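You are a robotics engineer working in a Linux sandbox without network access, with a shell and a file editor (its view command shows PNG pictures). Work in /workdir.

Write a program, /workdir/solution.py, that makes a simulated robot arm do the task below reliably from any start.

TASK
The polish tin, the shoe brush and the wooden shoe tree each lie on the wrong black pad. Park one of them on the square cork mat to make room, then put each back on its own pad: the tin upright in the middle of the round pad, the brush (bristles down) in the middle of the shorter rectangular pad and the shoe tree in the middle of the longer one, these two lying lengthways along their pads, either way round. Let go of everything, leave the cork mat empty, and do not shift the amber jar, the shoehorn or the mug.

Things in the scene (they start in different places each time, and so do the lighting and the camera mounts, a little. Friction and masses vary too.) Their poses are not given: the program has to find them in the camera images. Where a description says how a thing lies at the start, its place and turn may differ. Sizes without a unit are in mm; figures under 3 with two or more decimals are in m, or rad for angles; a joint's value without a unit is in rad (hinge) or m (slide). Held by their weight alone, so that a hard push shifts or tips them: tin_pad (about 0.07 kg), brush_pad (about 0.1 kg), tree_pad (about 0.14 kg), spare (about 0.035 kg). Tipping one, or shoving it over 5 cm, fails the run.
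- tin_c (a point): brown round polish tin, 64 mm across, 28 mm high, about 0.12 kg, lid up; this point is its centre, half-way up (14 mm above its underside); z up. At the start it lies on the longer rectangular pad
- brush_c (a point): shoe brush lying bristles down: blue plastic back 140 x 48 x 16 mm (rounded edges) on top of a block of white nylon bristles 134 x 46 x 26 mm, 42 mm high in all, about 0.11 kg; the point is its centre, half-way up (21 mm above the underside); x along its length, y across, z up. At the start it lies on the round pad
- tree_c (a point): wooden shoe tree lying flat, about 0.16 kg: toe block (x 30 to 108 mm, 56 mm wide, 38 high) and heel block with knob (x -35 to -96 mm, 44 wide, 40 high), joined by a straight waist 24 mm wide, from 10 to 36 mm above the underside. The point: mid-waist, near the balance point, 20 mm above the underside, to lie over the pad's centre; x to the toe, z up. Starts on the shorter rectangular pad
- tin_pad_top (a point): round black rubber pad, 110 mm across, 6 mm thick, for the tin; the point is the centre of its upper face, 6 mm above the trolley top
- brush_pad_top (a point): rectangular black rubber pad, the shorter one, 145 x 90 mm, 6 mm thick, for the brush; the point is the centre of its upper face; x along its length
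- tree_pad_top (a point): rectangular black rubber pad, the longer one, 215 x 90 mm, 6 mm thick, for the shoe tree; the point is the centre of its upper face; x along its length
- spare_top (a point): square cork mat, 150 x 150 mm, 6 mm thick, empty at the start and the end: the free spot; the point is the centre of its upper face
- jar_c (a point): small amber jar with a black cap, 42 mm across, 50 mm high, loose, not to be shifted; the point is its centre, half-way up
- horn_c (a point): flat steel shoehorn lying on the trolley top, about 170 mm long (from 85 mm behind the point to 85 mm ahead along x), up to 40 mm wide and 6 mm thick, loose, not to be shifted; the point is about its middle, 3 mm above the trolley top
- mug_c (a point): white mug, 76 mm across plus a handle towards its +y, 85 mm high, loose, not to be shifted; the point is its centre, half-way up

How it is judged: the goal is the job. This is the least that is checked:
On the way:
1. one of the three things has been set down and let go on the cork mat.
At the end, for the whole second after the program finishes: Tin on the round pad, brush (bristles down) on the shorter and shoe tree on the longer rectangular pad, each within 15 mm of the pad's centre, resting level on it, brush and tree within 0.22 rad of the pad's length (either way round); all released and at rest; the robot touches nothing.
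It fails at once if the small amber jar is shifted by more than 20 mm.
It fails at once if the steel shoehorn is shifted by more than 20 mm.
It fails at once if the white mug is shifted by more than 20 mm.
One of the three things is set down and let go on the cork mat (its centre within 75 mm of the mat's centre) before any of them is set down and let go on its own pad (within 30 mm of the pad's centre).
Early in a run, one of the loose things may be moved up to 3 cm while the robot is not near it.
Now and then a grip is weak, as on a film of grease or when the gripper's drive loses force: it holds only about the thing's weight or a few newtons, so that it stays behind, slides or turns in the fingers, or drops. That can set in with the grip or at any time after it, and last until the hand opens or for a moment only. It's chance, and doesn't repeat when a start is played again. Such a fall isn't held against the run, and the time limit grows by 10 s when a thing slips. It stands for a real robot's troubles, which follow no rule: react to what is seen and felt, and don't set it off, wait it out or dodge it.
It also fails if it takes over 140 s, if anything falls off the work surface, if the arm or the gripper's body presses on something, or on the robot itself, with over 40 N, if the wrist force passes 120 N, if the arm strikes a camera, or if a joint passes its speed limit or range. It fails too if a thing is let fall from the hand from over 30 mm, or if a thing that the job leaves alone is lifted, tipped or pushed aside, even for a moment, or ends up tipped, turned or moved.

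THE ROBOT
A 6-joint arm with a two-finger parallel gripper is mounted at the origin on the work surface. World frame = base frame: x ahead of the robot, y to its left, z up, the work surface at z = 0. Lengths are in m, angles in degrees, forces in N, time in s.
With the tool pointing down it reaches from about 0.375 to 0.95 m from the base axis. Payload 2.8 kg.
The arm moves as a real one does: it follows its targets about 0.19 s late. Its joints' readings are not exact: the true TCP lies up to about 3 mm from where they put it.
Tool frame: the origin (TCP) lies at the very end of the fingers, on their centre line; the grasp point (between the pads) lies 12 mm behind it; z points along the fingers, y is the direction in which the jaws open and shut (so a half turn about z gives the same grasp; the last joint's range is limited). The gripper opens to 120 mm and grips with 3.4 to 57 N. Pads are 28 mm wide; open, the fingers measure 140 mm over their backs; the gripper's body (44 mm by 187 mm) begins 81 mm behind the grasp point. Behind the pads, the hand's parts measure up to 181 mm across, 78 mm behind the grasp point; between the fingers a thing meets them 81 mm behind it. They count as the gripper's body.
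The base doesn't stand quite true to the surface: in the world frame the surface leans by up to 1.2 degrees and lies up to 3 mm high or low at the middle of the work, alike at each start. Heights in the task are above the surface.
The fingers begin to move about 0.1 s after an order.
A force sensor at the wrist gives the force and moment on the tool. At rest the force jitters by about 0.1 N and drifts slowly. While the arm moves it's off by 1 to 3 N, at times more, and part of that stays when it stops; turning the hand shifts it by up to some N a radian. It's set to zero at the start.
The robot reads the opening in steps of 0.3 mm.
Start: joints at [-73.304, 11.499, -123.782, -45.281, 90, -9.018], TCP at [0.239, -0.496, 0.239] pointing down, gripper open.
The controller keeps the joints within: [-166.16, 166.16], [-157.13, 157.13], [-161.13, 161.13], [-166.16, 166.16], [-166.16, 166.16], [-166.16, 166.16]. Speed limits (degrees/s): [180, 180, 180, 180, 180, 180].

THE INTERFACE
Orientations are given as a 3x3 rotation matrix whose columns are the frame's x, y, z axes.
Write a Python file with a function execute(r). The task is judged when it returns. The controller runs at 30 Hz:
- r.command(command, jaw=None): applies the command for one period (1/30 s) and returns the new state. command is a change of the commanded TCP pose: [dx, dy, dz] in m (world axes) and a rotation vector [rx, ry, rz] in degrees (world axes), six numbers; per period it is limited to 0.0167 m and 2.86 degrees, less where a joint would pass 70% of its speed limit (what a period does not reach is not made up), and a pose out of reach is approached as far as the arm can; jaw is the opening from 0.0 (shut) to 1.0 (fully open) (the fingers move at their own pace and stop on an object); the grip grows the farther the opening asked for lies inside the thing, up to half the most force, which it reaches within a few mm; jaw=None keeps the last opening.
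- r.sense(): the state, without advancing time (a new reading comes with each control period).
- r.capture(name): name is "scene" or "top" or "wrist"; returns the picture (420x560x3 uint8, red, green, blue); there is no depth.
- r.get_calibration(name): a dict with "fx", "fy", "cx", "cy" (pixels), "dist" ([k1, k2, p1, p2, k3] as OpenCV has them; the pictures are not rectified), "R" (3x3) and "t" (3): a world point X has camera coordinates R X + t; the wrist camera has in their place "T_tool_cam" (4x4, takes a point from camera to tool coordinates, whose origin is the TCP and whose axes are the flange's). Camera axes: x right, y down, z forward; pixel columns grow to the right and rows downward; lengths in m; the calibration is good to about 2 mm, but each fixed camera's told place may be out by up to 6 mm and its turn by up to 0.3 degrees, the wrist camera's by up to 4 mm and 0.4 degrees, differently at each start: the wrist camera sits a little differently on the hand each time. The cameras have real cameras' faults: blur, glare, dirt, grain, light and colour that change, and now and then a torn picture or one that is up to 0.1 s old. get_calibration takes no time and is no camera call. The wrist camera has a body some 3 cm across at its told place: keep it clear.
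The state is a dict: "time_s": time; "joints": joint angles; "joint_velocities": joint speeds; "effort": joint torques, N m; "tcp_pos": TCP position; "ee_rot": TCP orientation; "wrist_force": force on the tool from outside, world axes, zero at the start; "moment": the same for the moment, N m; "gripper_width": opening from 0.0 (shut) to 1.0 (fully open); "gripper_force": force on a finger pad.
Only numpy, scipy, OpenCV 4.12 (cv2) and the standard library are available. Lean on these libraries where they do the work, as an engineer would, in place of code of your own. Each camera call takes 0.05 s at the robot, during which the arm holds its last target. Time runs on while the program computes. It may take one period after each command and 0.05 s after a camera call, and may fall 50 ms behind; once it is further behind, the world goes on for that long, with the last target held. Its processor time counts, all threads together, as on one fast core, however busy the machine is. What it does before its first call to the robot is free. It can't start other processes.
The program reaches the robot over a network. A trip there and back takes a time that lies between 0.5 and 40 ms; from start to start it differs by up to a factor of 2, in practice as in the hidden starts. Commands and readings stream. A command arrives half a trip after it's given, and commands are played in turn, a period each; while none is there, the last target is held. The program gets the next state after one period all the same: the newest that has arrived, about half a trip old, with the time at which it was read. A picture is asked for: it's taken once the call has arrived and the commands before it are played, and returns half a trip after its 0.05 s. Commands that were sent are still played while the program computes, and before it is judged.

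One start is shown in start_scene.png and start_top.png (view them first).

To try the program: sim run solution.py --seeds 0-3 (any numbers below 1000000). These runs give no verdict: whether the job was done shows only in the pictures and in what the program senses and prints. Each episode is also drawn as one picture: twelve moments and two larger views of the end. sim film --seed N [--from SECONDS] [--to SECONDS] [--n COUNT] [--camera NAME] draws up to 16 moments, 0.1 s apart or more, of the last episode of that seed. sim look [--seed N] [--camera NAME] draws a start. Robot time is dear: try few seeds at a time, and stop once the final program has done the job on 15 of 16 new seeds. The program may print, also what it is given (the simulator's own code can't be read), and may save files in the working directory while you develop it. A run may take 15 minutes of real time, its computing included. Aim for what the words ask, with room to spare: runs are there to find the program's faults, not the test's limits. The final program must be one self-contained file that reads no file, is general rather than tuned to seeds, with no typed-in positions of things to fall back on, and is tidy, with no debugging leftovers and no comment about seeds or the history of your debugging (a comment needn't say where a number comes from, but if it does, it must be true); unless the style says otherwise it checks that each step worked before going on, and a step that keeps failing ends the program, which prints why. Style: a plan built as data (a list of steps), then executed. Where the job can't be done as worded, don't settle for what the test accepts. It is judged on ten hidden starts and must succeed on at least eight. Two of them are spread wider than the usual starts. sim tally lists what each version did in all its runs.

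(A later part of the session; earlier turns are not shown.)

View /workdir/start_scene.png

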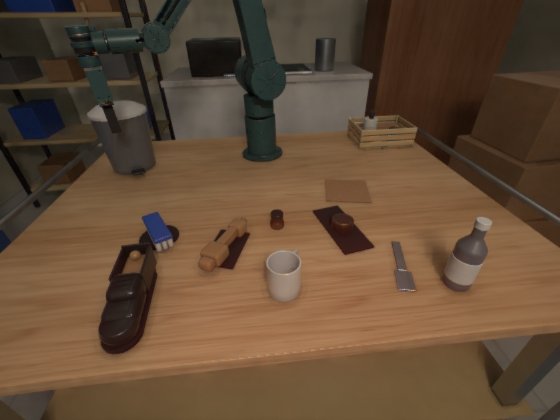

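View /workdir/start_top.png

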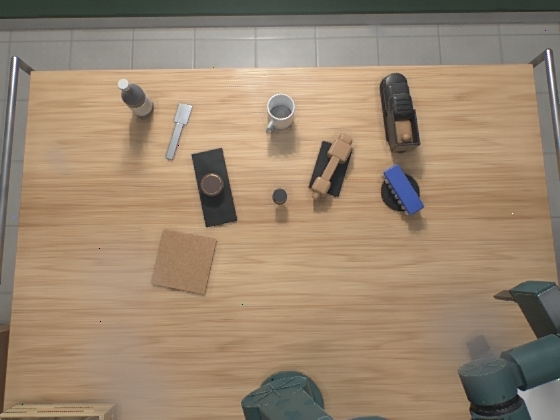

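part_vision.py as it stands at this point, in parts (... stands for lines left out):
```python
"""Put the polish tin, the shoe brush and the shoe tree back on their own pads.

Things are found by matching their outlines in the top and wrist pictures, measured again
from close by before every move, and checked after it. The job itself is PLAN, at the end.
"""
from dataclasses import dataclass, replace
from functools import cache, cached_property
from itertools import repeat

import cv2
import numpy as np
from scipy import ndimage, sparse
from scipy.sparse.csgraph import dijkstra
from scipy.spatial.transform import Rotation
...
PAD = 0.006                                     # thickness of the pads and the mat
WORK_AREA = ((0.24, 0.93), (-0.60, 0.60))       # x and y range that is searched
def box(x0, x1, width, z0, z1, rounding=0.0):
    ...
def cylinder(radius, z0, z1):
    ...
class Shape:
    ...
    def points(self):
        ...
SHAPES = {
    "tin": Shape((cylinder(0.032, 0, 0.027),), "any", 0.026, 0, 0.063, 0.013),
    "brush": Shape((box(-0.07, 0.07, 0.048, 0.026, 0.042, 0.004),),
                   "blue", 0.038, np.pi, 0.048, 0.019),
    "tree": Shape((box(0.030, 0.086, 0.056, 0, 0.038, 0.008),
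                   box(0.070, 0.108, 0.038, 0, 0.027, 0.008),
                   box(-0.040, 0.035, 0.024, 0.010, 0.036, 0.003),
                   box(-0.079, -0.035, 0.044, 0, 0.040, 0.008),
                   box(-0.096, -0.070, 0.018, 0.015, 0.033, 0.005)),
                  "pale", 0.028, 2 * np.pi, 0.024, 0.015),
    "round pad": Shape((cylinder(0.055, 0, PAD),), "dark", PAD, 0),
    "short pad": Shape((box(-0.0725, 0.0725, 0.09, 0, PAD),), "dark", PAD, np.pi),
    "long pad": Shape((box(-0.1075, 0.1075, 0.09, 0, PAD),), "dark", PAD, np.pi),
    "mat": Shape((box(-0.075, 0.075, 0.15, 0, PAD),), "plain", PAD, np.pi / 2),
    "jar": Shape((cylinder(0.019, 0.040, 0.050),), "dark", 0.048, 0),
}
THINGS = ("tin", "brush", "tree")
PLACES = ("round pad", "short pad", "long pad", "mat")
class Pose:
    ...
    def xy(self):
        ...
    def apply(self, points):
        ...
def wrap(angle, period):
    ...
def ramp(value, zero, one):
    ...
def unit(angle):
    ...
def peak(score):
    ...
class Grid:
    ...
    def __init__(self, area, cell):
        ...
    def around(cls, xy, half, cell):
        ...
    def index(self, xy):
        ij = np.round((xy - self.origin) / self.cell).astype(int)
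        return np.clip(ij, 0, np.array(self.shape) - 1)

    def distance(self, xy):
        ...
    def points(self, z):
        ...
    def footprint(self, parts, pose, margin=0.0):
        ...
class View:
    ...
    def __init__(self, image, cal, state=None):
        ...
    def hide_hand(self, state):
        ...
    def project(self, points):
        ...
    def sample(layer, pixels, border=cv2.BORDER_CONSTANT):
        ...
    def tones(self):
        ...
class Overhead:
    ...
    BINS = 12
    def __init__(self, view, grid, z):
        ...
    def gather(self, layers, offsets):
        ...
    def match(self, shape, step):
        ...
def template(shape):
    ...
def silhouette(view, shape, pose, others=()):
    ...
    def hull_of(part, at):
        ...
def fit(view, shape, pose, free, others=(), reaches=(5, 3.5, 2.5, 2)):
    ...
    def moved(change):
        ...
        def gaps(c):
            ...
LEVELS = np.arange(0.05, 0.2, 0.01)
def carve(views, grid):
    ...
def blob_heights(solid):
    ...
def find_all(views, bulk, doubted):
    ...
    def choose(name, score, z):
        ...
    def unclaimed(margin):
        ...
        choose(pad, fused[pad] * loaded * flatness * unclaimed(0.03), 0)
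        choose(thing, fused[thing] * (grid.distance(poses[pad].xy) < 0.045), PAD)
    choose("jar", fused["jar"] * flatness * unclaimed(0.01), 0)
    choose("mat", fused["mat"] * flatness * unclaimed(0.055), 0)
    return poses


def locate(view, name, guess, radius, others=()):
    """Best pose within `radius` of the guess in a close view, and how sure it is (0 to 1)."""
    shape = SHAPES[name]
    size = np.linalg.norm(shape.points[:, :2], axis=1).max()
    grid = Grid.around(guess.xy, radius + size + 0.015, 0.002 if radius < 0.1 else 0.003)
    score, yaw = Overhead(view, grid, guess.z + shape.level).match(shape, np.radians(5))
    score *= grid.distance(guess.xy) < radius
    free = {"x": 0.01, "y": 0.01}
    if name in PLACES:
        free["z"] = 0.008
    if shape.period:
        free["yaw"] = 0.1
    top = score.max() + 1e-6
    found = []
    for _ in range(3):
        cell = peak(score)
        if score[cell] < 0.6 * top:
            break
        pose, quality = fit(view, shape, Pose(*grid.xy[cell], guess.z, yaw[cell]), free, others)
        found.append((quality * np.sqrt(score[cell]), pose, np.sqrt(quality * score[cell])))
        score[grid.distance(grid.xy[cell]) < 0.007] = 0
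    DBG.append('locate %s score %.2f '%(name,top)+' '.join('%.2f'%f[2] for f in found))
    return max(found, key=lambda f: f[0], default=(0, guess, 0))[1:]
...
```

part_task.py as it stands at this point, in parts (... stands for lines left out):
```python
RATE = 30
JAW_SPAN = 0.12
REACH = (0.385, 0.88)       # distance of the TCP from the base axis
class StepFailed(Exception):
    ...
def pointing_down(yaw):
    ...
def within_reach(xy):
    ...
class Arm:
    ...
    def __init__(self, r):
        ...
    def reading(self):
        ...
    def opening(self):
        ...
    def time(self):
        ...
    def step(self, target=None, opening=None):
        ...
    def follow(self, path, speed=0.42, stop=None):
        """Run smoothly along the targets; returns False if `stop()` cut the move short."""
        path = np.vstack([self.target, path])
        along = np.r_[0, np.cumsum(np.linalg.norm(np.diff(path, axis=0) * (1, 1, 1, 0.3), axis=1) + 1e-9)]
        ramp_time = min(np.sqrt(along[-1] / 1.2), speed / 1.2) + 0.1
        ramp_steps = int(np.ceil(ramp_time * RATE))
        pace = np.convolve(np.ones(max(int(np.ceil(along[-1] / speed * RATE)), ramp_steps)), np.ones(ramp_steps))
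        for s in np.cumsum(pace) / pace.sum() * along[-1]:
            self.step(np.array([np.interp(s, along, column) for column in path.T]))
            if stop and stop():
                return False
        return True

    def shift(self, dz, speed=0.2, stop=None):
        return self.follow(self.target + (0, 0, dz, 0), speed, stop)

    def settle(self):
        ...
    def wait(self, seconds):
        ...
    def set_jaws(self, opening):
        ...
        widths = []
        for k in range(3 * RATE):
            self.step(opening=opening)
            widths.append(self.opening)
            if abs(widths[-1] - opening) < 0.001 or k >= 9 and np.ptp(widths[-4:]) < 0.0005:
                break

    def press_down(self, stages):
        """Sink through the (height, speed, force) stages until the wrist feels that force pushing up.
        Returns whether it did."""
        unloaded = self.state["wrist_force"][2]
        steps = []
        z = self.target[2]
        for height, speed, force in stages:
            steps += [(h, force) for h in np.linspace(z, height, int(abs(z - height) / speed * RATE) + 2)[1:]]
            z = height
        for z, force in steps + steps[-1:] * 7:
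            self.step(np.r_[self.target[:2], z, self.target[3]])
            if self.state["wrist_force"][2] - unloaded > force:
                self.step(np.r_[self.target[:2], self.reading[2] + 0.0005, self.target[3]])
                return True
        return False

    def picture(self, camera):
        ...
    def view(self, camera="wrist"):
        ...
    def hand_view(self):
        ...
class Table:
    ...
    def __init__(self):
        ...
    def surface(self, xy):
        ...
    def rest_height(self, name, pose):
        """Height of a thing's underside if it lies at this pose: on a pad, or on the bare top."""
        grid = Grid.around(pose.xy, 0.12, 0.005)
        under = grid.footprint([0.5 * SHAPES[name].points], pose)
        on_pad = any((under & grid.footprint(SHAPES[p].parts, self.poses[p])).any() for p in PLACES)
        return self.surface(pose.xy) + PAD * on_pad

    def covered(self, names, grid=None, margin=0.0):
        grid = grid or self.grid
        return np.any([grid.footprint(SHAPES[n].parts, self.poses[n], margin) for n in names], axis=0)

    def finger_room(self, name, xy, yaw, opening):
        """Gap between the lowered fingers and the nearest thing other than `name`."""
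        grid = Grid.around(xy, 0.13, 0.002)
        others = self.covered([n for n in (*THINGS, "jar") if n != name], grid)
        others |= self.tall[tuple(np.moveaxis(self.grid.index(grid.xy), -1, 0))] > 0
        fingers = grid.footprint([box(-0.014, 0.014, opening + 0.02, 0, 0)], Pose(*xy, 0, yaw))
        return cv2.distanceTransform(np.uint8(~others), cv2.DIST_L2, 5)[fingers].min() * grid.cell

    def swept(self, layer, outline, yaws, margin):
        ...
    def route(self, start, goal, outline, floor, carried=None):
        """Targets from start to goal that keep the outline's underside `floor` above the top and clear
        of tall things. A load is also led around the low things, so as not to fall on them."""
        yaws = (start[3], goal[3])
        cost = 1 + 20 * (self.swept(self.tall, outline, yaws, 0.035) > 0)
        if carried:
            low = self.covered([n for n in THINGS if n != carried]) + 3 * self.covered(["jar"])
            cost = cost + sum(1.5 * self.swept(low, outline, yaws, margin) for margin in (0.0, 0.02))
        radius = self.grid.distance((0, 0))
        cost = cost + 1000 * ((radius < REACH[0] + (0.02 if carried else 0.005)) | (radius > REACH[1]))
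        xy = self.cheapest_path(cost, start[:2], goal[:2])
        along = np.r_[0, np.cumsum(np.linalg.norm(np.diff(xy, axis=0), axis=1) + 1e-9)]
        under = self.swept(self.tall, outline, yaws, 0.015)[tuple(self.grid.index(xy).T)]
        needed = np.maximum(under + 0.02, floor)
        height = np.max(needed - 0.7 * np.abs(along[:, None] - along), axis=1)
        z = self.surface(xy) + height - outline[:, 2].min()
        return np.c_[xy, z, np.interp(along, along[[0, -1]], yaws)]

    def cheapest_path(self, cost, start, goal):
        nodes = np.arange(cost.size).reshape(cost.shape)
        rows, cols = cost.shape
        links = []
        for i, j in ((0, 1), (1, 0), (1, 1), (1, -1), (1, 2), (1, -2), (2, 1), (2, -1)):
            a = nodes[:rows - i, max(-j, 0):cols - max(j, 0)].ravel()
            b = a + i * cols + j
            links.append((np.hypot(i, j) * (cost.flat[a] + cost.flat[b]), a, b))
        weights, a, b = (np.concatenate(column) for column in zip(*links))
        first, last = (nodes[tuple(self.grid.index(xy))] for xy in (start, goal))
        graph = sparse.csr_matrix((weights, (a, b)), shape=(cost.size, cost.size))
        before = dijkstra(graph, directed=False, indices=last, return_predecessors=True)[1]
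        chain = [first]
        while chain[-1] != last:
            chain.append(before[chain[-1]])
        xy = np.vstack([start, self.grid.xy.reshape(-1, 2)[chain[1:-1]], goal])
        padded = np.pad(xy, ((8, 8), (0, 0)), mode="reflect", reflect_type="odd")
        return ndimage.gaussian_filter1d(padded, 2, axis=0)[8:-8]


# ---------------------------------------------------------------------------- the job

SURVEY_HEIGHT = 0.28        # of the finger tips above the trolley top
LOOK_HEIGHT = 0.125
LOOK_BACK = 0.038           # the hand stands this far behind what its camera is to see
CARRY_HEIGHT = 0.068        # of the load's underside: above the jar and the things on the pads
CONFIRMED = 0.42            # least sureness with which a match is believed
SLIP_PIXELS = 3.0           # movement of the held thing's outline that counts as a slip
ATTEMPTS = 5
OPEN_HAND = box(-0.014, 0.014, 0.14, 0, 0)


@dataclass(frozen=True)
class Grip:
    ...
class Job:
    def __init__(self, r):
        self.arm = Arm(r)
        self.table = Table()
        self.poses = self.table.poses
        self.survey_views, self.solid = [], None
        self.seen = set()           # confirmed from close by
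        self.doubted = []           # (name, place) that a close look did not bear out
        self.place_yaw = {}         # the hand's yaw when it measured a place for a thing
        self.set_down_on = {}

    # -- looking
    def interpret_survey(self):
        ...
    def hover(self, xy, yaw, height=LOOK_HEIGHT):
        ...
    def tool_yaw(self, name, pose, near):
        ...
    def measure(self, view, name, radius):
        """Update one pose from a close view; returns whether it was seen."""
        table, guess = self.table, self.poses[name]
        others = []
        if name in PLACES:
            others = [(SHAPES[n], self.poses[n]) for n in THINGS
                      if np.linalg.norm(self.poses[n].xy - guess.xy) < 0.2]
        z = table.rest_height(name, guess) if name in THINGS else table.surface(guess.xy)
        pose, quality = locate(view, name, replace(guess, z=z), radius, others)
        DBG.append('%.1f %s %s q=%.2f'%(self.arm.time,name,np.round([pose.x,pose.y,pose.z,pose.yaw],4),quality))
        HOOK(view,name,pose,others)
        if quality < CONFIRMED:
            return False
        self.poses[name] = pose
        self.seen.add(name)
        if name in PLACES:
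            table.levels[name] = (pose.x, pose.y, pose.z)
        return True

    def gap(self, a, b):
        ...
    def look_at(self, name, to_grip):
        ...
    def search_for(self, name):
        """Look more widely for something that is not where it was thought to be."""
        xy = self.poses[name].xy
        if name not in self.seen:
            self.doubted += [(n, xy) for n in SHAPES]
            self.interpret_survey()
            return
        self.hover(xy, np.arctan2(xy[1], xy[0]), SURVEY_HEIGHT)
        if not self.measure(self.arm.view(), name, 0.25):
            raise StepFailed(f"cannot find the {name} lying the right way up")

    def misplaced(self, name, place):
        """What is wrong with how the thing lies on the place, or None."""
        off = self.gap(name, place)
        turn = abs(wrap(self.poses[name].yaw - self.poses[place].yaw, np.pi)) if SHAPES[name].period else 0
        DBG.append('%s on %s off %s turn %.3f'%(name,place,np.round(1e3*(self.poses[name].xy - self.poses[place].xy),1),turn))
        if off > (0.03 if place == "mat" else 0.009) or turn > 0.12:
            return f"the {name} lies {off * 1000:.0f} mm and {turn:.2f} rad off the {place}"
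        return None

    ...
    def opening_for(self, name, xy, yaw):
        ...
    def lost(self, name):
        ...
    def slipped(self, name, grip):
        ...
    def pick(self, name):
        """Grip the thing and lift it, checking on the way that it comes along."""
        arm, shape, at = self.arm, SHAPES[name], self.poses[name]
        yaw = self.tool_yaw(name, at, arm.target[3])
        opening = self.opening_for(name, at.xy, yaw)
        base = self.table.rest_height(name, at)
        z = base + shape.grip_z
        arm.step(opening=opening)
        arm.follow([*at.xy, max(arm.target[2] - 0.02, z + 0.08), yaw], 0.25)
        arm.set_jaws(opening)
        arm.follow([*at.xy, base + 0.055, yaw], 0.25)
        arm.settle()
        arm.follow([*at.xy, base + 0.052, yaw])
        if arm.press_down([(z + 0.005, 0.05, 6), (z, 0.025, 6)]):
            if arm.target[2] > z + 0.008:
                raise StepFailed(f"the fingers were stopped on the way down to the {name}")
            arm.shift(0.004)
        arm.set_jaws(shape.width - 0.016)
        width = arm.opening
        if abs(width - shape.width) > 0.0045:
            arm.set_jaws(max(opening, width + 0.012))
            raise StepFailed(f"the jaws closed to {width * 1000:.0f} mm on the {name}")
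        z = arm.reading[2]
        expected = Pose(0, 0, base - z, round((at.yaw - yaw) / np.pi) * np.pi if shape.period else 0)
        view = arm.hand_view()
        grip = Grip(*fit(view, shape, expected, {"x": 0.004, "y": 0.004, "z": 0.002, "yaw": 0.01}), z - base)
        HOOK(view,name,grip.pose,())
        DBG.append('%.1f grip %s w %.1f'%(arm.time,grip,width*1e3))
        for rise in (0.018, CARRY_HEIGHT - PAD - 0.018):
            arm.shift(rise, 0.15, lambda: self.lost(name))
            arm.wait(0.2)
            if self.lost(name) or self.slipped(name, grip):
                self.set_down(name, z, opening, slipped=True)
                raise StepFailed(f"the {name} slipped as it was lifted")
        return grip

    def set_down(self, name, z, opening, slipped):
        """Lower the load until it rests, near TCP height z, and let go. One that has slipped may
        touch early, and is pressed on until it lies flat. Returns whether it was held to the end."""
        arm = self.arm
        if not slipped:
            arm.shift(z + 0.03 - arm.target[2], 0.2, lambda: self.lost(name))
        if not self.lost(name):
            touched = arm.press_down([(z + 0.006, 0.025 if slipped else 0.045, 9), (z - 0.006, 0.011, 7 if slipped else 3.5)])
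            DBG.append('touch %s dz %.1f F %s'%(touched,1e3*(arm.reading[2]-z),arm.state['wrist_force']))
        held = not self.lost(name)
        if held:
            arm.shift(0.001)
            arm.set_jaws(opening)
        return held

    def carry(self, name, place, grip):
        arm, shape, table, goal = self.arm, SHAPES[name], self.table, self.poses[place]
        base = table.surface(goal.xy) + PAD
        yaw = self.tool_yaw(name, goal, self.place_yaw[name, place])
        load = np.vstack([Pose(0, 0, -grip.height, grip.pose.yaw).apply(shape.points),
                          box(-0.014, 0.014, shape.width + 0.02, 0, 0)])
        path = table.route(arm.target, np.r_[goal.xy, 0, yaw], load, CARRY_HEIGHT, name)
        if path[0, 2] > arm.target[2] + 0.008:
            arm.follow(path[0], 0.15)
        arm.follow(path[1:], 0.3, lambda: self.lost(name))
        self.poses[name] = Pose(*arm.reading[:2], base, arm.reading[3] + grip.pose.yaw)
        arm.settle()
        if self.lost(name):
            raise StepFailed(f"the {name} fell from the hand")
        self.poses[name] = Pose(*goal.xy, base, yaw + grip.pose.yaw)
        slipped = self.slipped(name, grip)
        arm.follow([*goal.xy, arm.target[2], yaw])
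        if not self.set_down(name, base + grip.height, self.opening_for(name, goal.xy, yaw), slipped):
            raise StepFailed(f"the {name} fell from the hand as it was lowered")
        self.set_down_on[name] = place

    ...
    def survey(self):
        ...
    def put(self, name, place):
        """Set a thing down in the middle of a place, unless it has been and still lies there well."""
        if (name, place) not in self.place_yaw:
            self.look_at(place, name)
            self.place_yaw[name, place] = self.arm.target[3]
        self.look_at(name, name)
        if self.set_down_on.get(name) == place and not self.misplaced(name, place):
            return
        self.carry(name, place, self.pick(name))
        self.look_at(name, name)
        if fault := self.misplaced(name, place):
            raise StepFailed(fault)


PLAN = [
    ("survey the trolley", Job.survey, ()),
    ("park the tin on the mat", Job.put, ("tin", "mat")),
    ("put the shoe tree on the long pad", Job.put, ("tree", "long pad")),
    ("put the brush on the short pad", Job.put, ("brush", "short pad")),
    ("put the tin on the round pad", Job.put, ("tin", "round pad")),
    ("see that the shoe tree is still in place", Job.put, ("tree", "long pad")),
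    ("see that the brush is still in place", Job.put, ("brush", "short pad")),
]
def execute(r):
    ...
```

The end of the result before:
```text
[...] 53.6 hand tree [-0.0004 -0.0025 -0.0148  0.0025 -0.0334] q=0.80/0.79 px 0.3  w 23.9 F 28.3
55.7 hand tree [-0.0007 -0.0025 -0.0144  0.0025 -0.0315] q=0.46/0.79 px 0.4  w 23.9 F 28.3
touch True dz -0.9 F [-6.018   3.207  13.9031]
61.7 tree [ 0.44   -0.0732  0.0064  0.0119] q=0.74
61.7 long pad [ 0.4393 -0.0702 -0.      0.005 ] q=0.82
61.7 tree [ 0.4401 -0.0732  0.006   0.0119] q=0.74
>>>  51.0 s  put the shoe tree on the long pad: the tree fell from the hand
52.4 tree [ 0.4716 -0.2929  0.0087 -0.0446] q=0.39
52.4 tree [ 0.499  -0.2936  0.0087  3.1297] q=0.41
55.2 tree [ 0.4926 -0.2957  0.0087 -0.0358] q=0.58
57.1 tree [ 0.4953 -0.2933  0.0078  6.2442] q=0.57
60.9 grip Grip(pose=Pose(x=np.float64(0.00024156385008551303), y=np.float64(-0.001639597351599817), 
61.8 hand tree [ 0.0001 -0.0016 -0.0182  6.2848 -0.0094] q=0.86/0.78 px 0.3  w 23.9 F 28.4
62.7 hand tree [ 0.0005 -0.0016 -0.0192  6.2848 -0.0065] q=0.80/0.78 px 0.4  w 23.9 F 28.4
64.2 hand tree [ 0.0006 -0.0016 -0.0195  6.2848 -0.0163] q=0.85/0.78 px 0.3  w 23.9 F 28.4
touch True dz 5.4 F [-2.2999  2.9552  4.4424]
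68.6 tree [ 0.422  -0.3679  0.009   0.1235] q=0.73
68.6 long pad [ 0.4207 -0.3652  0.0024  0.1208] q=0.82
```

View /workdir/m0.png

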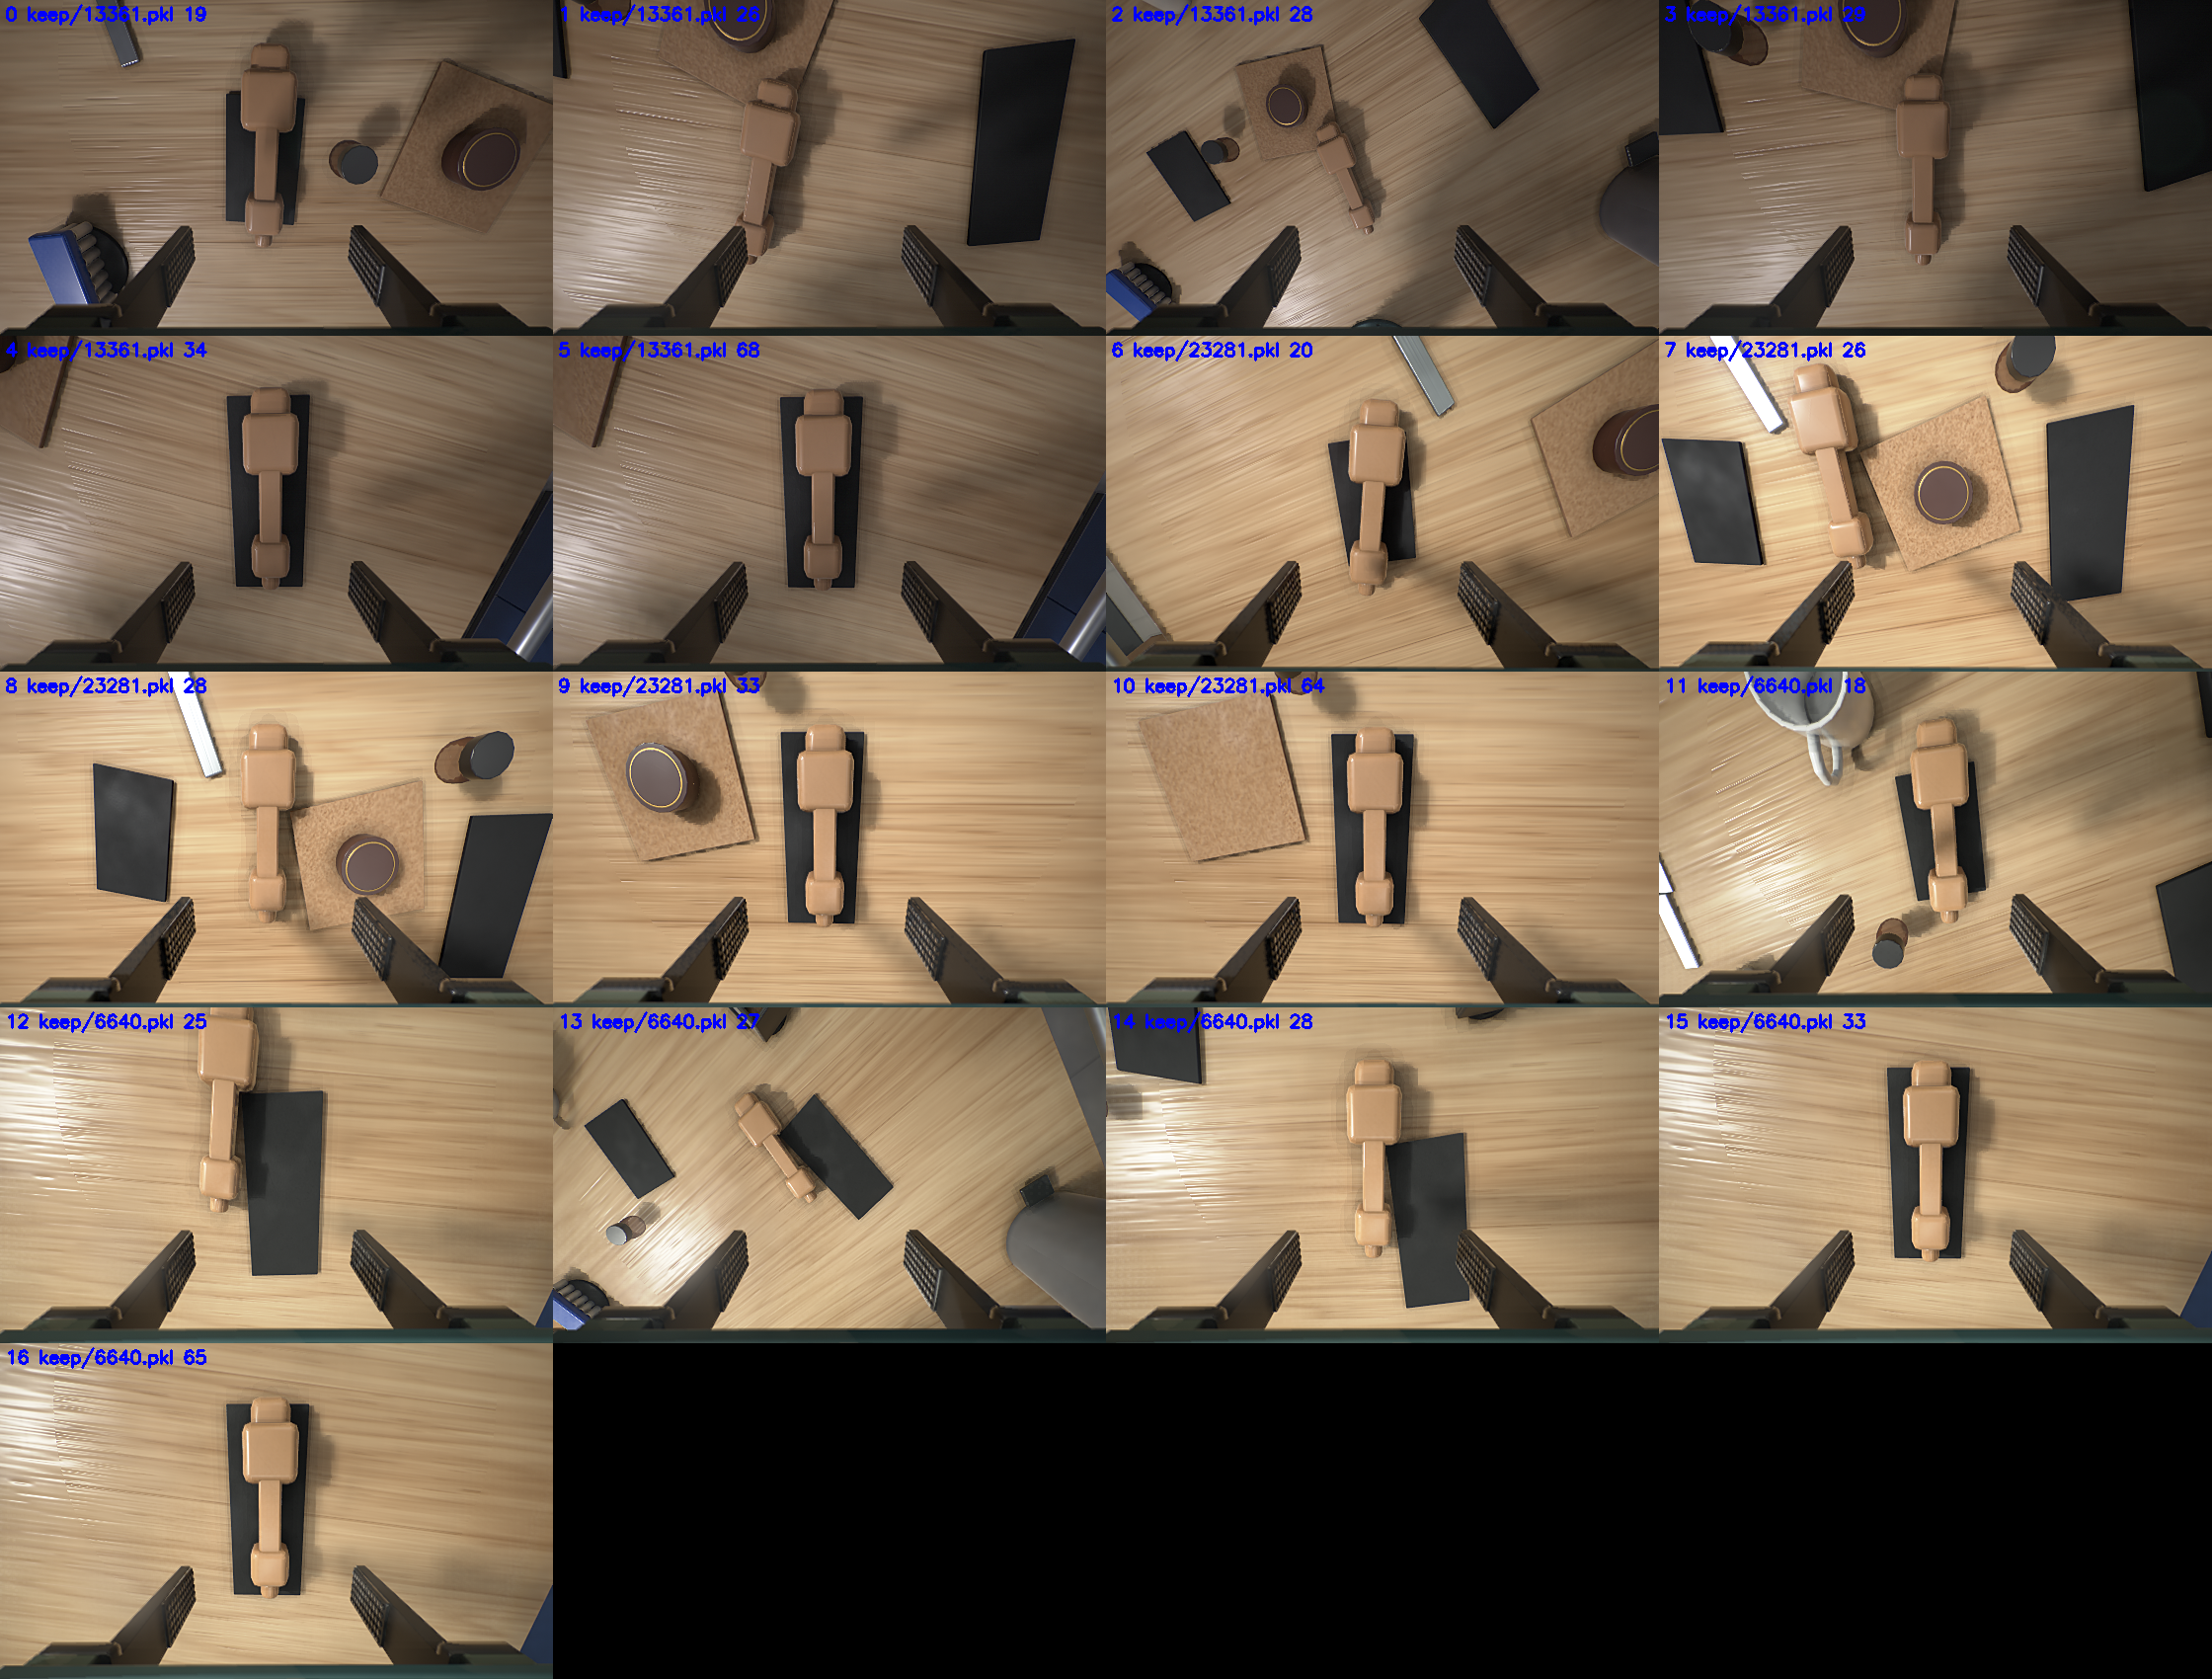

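```bash
cd /workdir; python3 - <<'E'
s=open('part_vision.py').read()
s=s.replace("def locate(view, name, guess, radius, others=()):","def locate(view, name, guess, radius, others, is_free):")
s=s.replace('''and how sure it is (0 to 1)."""
    shape = SHAPES''','''and how sure it is (0 to 1).
    `others` may hide part of the outline; `is_free` tells which places could hold the thing at all."""
    shape = SHAPES''')
s=s.replace("    score *= grid.distance(guess.xy) < radius\n","    score *= (grid.distance(guess.xy) < radius) & is_free(grid.xy)\n")
s=s.replace('''        return np.clip(ij, 0, np.array(self.shape) - 1)''','''        return tuple(np.moveaxis(np.clip(ij, 0, np.array(self.shape) - 1), -1, 0))''')
open('part_vision.py','w').write(s)
s=open('part_task.py').read()
s=s.replace("        others |= self.tall[tuple(np.moveaxis(self.grid.index(grid.xy), -1, 0))] > 0\n","        others |= ~self.is_free(grid.xy)\n")
s=s.replace("[tuple(self.grid.index(xy).T)]","[self.grid.index(xy)]").replace("nodes[tuple(self.grid.index(xy))]","nodes[self.grid.index(xy)]")
s=s.replace('''    def covered(''','''    def is_free(self, xy):
        return self.tall[self.grid.index(xy)] == 0

    def covered(''')
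s=s.replace("radius, others)\n        DBG","radius, others, table.is_free)\n        DBG")
s=s.replace("CONFIRMED = 0.42 ","CONFIRMED = 0.45 ")
s=s.replace("def press_down(self, stages):","def press_down(self, stages, stop=None):")
s=s.replace('''                return True
        return False
''','''                return True
            if stop and stop():
                break
        return False
''')
s=s.replace("0.03 if place == \"mat\"","0.04 if place == \"mat\"")
a=s.index("    def set_down(");b=s.index("    def carry(")
s=s[:a]+'''    def set_down(self, name, z, opening, slipped):
        """Lower the load until it rests, near TCP height z, and let go. One that has slipped may
        touch early, and is pressed on until it lies flat. Returns whether the hand set it down."""
        arm, lost = self.arm, partial(self.lost, name)
        if not slipped:
            arm.shift(z + 0.03 - arm.target[2], 0.2, lost)
        stages = [(z + 0.007, 0.025 if slipped else 0.045, 9), (z - 0.006, 0.011, 6 if slipped else 3.5)]
        touched = not lost() and arm.press_down(stages, lost)
        DBG.append('touch %s dz %.1f F %s'%(touched,1e3*(arm.reading[2]-z),arm.state['wrist_force']))
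        if lost():
            return False
        arm.shift(0.001)
        arm.set_jaws(opening)
        return touched or not slipped

'''+s[b:]
s=s.replace("lambda: self.lost(name)","partial(self.lost, name)")
s=s.replace('''            raise StepFailed(f"the {name} fell from the hand")''','''            self.fallen.add(name)
            raise StepFailed(f"the {name} fell from the hand")''')
s=s.replace("fell from the hand as it was lowered","slipped from the hand as it was lowered")
s=s.replace("        self.doubted = []  ","        self.fallen = set()         # dropped on the way and not yet found again\n        self.doubted = []  ")
s=s.replace('''lying the right way up")
''','''lying the right way up")
        self.fallen.discard(name)
''')
s=s.replace('''        self.look_at(name, name)
        if self.set_down_on''','''        if name in self.fallen:
            self.search_for(name)
        self.look_at(name, name)
        if self.set_down_on''')
s=s.replace("self.hover(xy, np.arctan2(xy[1], xy[0]), SURVEY_HEIGHT)","""self.searches += 1      # each search is from another side, in case the last view was a poor one
        self.hover(xy, np.arctan2(xy[1], xy[0]) + (0, 0.7, -0.7)[self.searches % 3], SEARCH_HEIGHT)""")
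s=s.replace("        self.set_down_on = {}\n","        self.set_down_on = {}\n        self.searches = -1\n")
s=s.replace("LOOK_HEIGHT = 0.125","SEARCH_HEIGHT = 0.25\nLOOK_HEIGHT = 0.125")
open('part_task.py','w').write(s)
E
sed -i 's/from functools import cache, cached_property/from functools import cache, cached_property, partial/' part_vision.py
rm logs/*; cat part_vision.py part_task.py part_dev.py > dev.py; time sim run dev.py --seeds 100-107 | grep -v -E "still in|drawn"
```

```text
seed 100: ran (84.64 s, 1.26 s of it while the program computed)
  peaks (forces smoothed over 0.04 s; joint_speed as a share of its limit): {'wrist_N': 14.77, 'joint_speed': 0.35}
  printed:
    TAG 2865
    >>>   6.5 s  survey the trolley: done
    tin on mat off [ 1.5 -1.7] turn 0.000
    >>>  25.1 s  park the tin on the mat: done
    tree on long pad off [2.6 0.9] turn 0.003
    >>>  42.2 s  put the shoe tree on the long pad: done
    brush on short pad off [2.1 0.3] turn 0.003
    >>>  61.1 s  put the brush on the short pad: done
    tin on round pad off [ 0.8 -1.5] turn 0.000
    >>>  77.9 s  put the tin on the round pad: done
    tree on long pad off [2.7 1. ] turn 0.001
    brush on short pad off [2.1 0.3] turn 0.005
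seed 101: ran (80.85 s, 1.21 s of it while the program computed)
  peaks (forces smoothed over 0.04 s; joint_speed as a share of its limit): {'wrist_N': 13.78, 'joint_speed': 0.35}
  printed:
    TAG 22823
    >>>   6.4 s  survey the trolley: done
    tin on mat off [1.9 1. ] turn 0.000
    >>>  22.8 s  park the tin on the mat: done
    tree on long pad off [0.6 0.8] turn 0.002
    >>>  39.6 s  put the shoe tree on the long pad: done
    brush on short pad off [ 2.5 -0. ] turn 0.002
    >>>  55.9 s  put the brush on the short pad: done
    tin on round pad off [-0.1 -1.9] turn 0.000
    >>>  74.7 s  put the tin on the round pad: done
    tree on long pad off [0.9 0.8] turn 0.003
    brush on short pad off [ 3.2 -0.1] turn 0.003
seed 102: ran (92.17 s, 1.46 s of it while the program computed)
  peaks (forces smoothed over 0.04 s; joint_speed as a share of its limit): {'wrist_N': 21.8, 'joint_speed': 0.34}
  printed:
    TAG 14856
    >>>   6.5 s  survey the trolley: done
    tin on mat off [ 2.7 -2.9] turn 0.000
    >>>  28.3 s  park the tin on the mat: done
    tree on long pad off [0.9 1.7] turn 0.004
    >>>  48.1 s  put the shoe tree on the long pad: done
    brush on short pad off [ 0.5 -0.1] turn 0.001
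    >>>  66.7 s  put the brush on the short pad: done
    tin on round pad off [-0.6  0.9] turn 0.000
    >>>  85.7 s  put the tin on the round pad: done
    tree on long pad off [0.7 1.6] turn 0.003
    brush on short pad off [-0.  -0.1] turn 0.000
seed 103: ran (84.11 s, 1.89 s of it while the program computed)
  peaks (forces smoothed over 0.04 s; joint_speed as a share of its limit): {'wrist_N': 20.83, 'joint_speed': 0.45}
  printed:
    TAG 21734
    >>>   6.5 s  survey the trolley: done
    tin on mat off [ 0.7 -4.2] turn 0.000
    >>>  25.0 s  park the tin on the mat: done
    tree on long pad off [ 0.8 -2.7] turn 0.001
    >>>  41.3 s  put the shoe tree on the long pad: done
    brush on short pad off [ 0.1 -2.8] turn 0.003
    >>>  58.1 s  put the brush on the short pad: done
    tin on round pad off [ 1.  -0.8] turn 0.000
    >>>  78.0 s  put the tin on the round pad: done
    tree on long pad off [ 0.6 -2.8] turn 0.001
    brush on short pad off [ 0.3 -2.8] turn 0.000
seed 104: ran (84.62 s, 1.58 s of it while the program computed)
  peaks (forces smoothed over 0.04 s; joint_speed as a share of its limit): {'wrist_N': 20.82, 'joint_speed': 0.33}
  printed:
    TAG 1093
    >>>   6.4 s  survey the trolley: done
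    tin on mat off [0.4 6.8] turn 0.000
    >>>  22.9 s  park the tin on the mat: done
    tree on long pad off [1.4 2.8] turn 0.001
    >>>  41.8 s  put the shoe tree on the long pad: done
    brush on short pad off [1.9 0.8] turn 0.003
    >>>  58.9 s  put the brush on the short pad: done
    tin on round pad off [ 1.3 -0.6] turn 0.000
    >>>  77.6 s  put the tin on the round pad: done
    tree on long pad off [1.2 2.8] turn 0.002
    brush on short pad off [1.9 0.8] turn 0.005
seed 105: ran (86.13 s, 1.35 s of it while the program computed)
  peaks (forces smoothed over 0.04 s; joint_speed as a share of its limit): {'wrist_N': 25.64, 'joint_speed': 0.36}
  printed:
    TAG 28077
    >>>   6.4 s  survey the trolley: done
    tin on mat off [ 0.6 -4.8] turn 0.000
    >>>  24.1 s  park the tin on the mat: done
    tree on long pad off [ 1.3 -5. ] turn 0.005
    >>>  42.9 s  put the shoe tree on the long pad: done
    brush on short pad off [ 1.8 -2.1] turn 0.003
    >>>  61.0 s  put the brush on the short pad: done
    tin on round pad off [ 2.3 -2.3] turn 0.000
    >>>  79.2 s  put the tin on the round pad: done
    tree on long pad off [ 1.1 -5.1] turn 0.004
    brush on short pad off [ 2.  -2.2] turn 0.002
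seed 106: ran (88.2 s, 1.69 s of it while the program computed)
  peaks (forces smoothed over 0.04 s; joint_speed as a share of its limit): {'wrist_N': 17.57, 'joint_speed': 0.42}
  printed:
    TAG 33736
    >>>   6.5 s  survey the trolley: done
    tin on mat off [1.1 2.6] turn 0.000
    >>>  29.0 s  park the tin on the mat: done
    tree on long pad off [0.5 1. ] turn 0.002
    >>>  47.4 s  put the shoe tree on the long pad: done
    brush on short pad off [2.4 1.2] turn 0.001
    >>>  64.8 s  put the brush on the short pad: done
    tin on round pad off [0.7 0.8] turn 0.000
    >>>  81.5 s  put the tin on the round pad: done
    tree on long pad off [0.4 0.9] turn 0.000
    brush on short pad off [2.3 1.4] turn 0.001
seed 107: ran (96.63 s, 1.75 s of it while the program computed)
  peaks (forces smoothed over 0.04 s; joint_speed as a share of its limit): {'wrist_N': 20.07, 'joint_speed': 0.34}
  printed:
    TAG 4338
    >>>   6.3 s  survey the trolley: done
    tin on mat off [2.9 2.2] turn 0.000
    >>>  27.0 s  park the tin on the mat: done
    tree on long pad off [-1.5 -0.9] turn 0.000
    >>>  46.1 s  put the shoe tree on the long pad: done
    brush on short pad off [1.1 0.1] turn 0.001
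    >>>  62.4 s  put the brush on the short pad: done
    >>>  75.9 s  put the tin on the round pad: the tin slipped as it was lifted
    tin on round pad off [-1.9 -1.5] turn 0.000
    >>>  90.0 s  put the tin on the round pad: done
    tree on long pad off [-1.1 -0.8] turn 0.003
    brush on short pad off [1.3 0.1] turn 0.001
8 run

real	8m55.236s
user	0m0.073s
sys	0m0.030s
```

```bash
cd /workdir; cp logs/* keep/; grep -B12 -A6 "slipped" logs/4338.txt | grep -v locate | cut -c1-150; echo; grep -h " hand " logs/*.txt | awk '{for(i=1;i<=NF;i++){if($i~/^q=/){split(substr($i,3),a,"/");r=a[1]/a[2]} if($i=="px")p=$(i+1); if($i=="F")f=$(i+1)} if(r<0.85||p>1.2||f<27)print}'; grep -h touch logs/*.txt | awk '{printf "%s %s; ",$2,$4}'; echo; grep -h -E "^[0-9.]+ (mat|jar|tin|tree|brush|.* pad) \[" logs/*.txt | sed -E 's/^[0-9.]+ ([a-z ]+) \[.*q=(.*)/\1:\2/' | sort | awk -F: '{if(n[$1]++<10)a[$1]=a[$1]" "$2} END{for(k in a)print k,a[k]}'; for f in logs/*.txt; do head -8 $f | tr '\n' ' '; echo; done
python3 -c "
import pickle,numpy as np,glob,cv2
for f in glob.glob('logs/*.pkl'):
  log,S=pickle.load(open(f,'rb')); P=np.array([s['tcp_pos'] for s in log]); W=np.array([s['gripper_force'] for s in log]);J=np.array([s['joints'] for s in log]);print(f,np.linalg.norm(P[:,:2],axis=1).min().round(3), P[W>5,2].max().round(3),abs(J).max(0).round())
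ims=[cv2.imread(f)[675:,600:] for f in sorted(glob.glob('pics/film_*_10[0-7].png'))]
cv2.imwrite('m0.png',np.vstack([np.hstack(ims[:4]),np.hstack(ims[4:8])]))"
```

View /workdir/m0.png

```text
64.1 jar [ 0.4523 -0.1345 -0.0016  0.    ] q=0.70
66.4 tin [0.4991 0.3391 0.0037 0.    ] q=0.58
66.4 mat [ 0.5021  0.3347 -0.002   1.5138] q=0.66
66.4 tin [0.5041 0.3355 0.0023 0.    ] q=0.73
70.1 grip Grip(pose=Pose(x=np.float64(0.0019320844506927192), y=np.float64(-0.0011128727913048701), z=np.float64(-0.012399442508218752), yaw=np.float6
70.9 hand tin [-0.0036 -0.0011 -0.0192 -0.     -0.0165] q=0.94/0.77 px 3.0  w 62.5 F 28.5
71.9 hand tin [-0.0042 -0.0011 -0.0199 -0.     -0.0079] q=0.98/0.77 px 3.2  w 62.5 F 28.5
touch True dz -0.0 F [-2.0269 -1.0232  7.9762]
>>>  75.9 s  put the tin on the round pad: the tin slipped as it was lifted
77.6 tin [0.5059 0.3362 0.0022 0.    ] q=0.79
77.6 mat [ 0.5019  0.3352 -0.002   1.5134] q=0.67
77.6 tin [0.5059 0.3362 0.0022 0.    ] q=0.78

36.9 hand tree [ 0.0009  0.0015 -0.0137  6.2778 -0.0413] q=0.72/0.91 px 0.5  w 23.9 F 28.4
70.9 hand tin [-0.0036 -0.0011 -0.0192 -0.     -0.0165] q=0.94/0.77 px 3.0  w 62.5 F 28.5
71.9 hand tin [-0.0042 -0.0011 -0.0199 -0.     -0.0079] q=0.98/0.77 px 3.2  w 62.5 F 28.5
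82.2 hand tin [-0.004  -0.0012 -0.0192  0.0001 -0.008 ] q=0.94/0.73 px 2.5  w 62.5 F 28.5
83.1 hand tin [-0.0045 -0.0012 -0.0198  0.0001 -0.0069] q=0.98/0.73 px 2.7  w 62.5 F 28.5
85.8 hand tin [-0.0036 -0.0012 -0.0188  0.0001 -0.0222] q=1.00/0.73 px 2.3  w 62.5 F 28.5
True -0.9; True -1.3; True 0.7; True 0.8; True 0.8; True 0.1; True -5.2; True 7.3; True 0.0; True 0.3; True -0.4; True 0.9; True -0.9; True -2.1; True -0.3; True 1.9; True 0.5; True -0.8; True -0.8; True 1.3; True 1.7; True -2.7; True 0.3; True 0.3; True -0.2; True 0.1; True 0.9; True -0.0; False -5.6; True 2.8; True -3.3; True -0.0; True 7.3; 
jar  0.15 0.57 0.61 0.62 0.66 0.68 0.69 0.70 0.70 0.76
tin  0.58 0.59 0.59 0.60 0.61 0.62 0.63 0.64 0.65 0.66
short pad  0.53 0.55 0.57 0.59 0.59 0.59 0.60 0.60 0.62 0.63
long pad  0.71 0.71 0.76 0.76 0.80 0.81 0.81 0.82 0.82 0.82
mat  0.62 0.63 0.64 0.66 0.67 0.67 0.67 0.68 0.69 0.69
tree  0.64 0.66 0.67 0.67 0.67 0.68 0.68 0.69 0.70 0.70
brush  0.86 0.90 0.90 0.90 0.90 0.90 0.91 0.92 0.92 0.92
round pad  0.30 0.34 0.39 0.40 0.46 0.47 0.49 0.51 0.74 0.83
brush 0.641/0.079 round pad 0.137/0.000 long pad 0.504/0.090 tin 0.638/0.000 short pad 0.112/0.048 tree 0.357/0.000 jar 0.618/0.276 mat 0.488/0.209 
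brush 0.604/0.076 round pad 0.161/0.000 long pad 0.440/0.106 tin 0.591/0.000 short pad 0.114/0.053 tree 0.385/0.000 jar 0.370/0.152 mat 0.330/0.260 
brush 0.514/0.081 round pad 0.228/0.000 long pad 0.622/0.095 tin 0.683/0.000 short pad 0.115/0.066 tree 0.346/0.000 jar 0.553/0.321 mat 0.501/0.222 
brush 0.648/0.074 round pad 0.215/0.000 long pad 0.544/0.103 tin 0.648/0.000 short pad 0.138/0.056 tree 0.371/0.000 jar 0.467/0.146 mat 0.570/0.291 
brush 0.591/0.077 round pad 0.265/0.000 long pad 0.417/0.099 tin 0.702/0.000 short pad 0.099/0.042 tree 0.340/0.000 jar 0.476/0.218 mat 0.644/0.237 
brush 0.686/0.079 round pad 0.095/0.000 long pad 0.534/0.118 tin 0.676/0.000 short pad 0.125/0.086 tree 0.354/0.000 jar 0.440/0.224 mat 0.432/0.228 
brush 0.510/0.080 round pad 0.181/0.000 long pad 0.590/0.120 tin 0.643/0.000 short pad 0.158/0.050 tree 0.385/0.000 jar 0.535/0.200 mat 0.405/0.220 
brush 0.658/0.106 round pad 0.197/0.000 long pad 0.664/0.124 tin 0.756/0.000 short pad 0.117/0.073 tree 0.340/0.000 jar 0.427/0.252 mat 0.502/0.209 
logs/2865.pkl 0.427 0.09 [ 73.  51. 149.  93.  90.  49.]
logs/33736.pkl 0.394 0.09 [ 73.  50. 154.  97.  90.  56.]
logs/22823.pkl 0.432 0.087 [ 73.  53. 148.  89.  90.  59.]
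logs/4338.pkl 0.391 0.085 [ 73.  48. 154.  84.  90.  62.]
logs/14856.pkl 0.393 0.087 [ 73.  53. 154.  94.  90.  61.]
logs/21734.pkl 0.394 0.085 [ 73.  52. 153.  93.  90.  65.]
logs/1093.pkl 0.415 0.087 [ 73.  50. 151.  93.  90.  41.]
logs/28077.pkl 0.43 0.087 [ 73.  48. 147.  82.  90.  56.]
```

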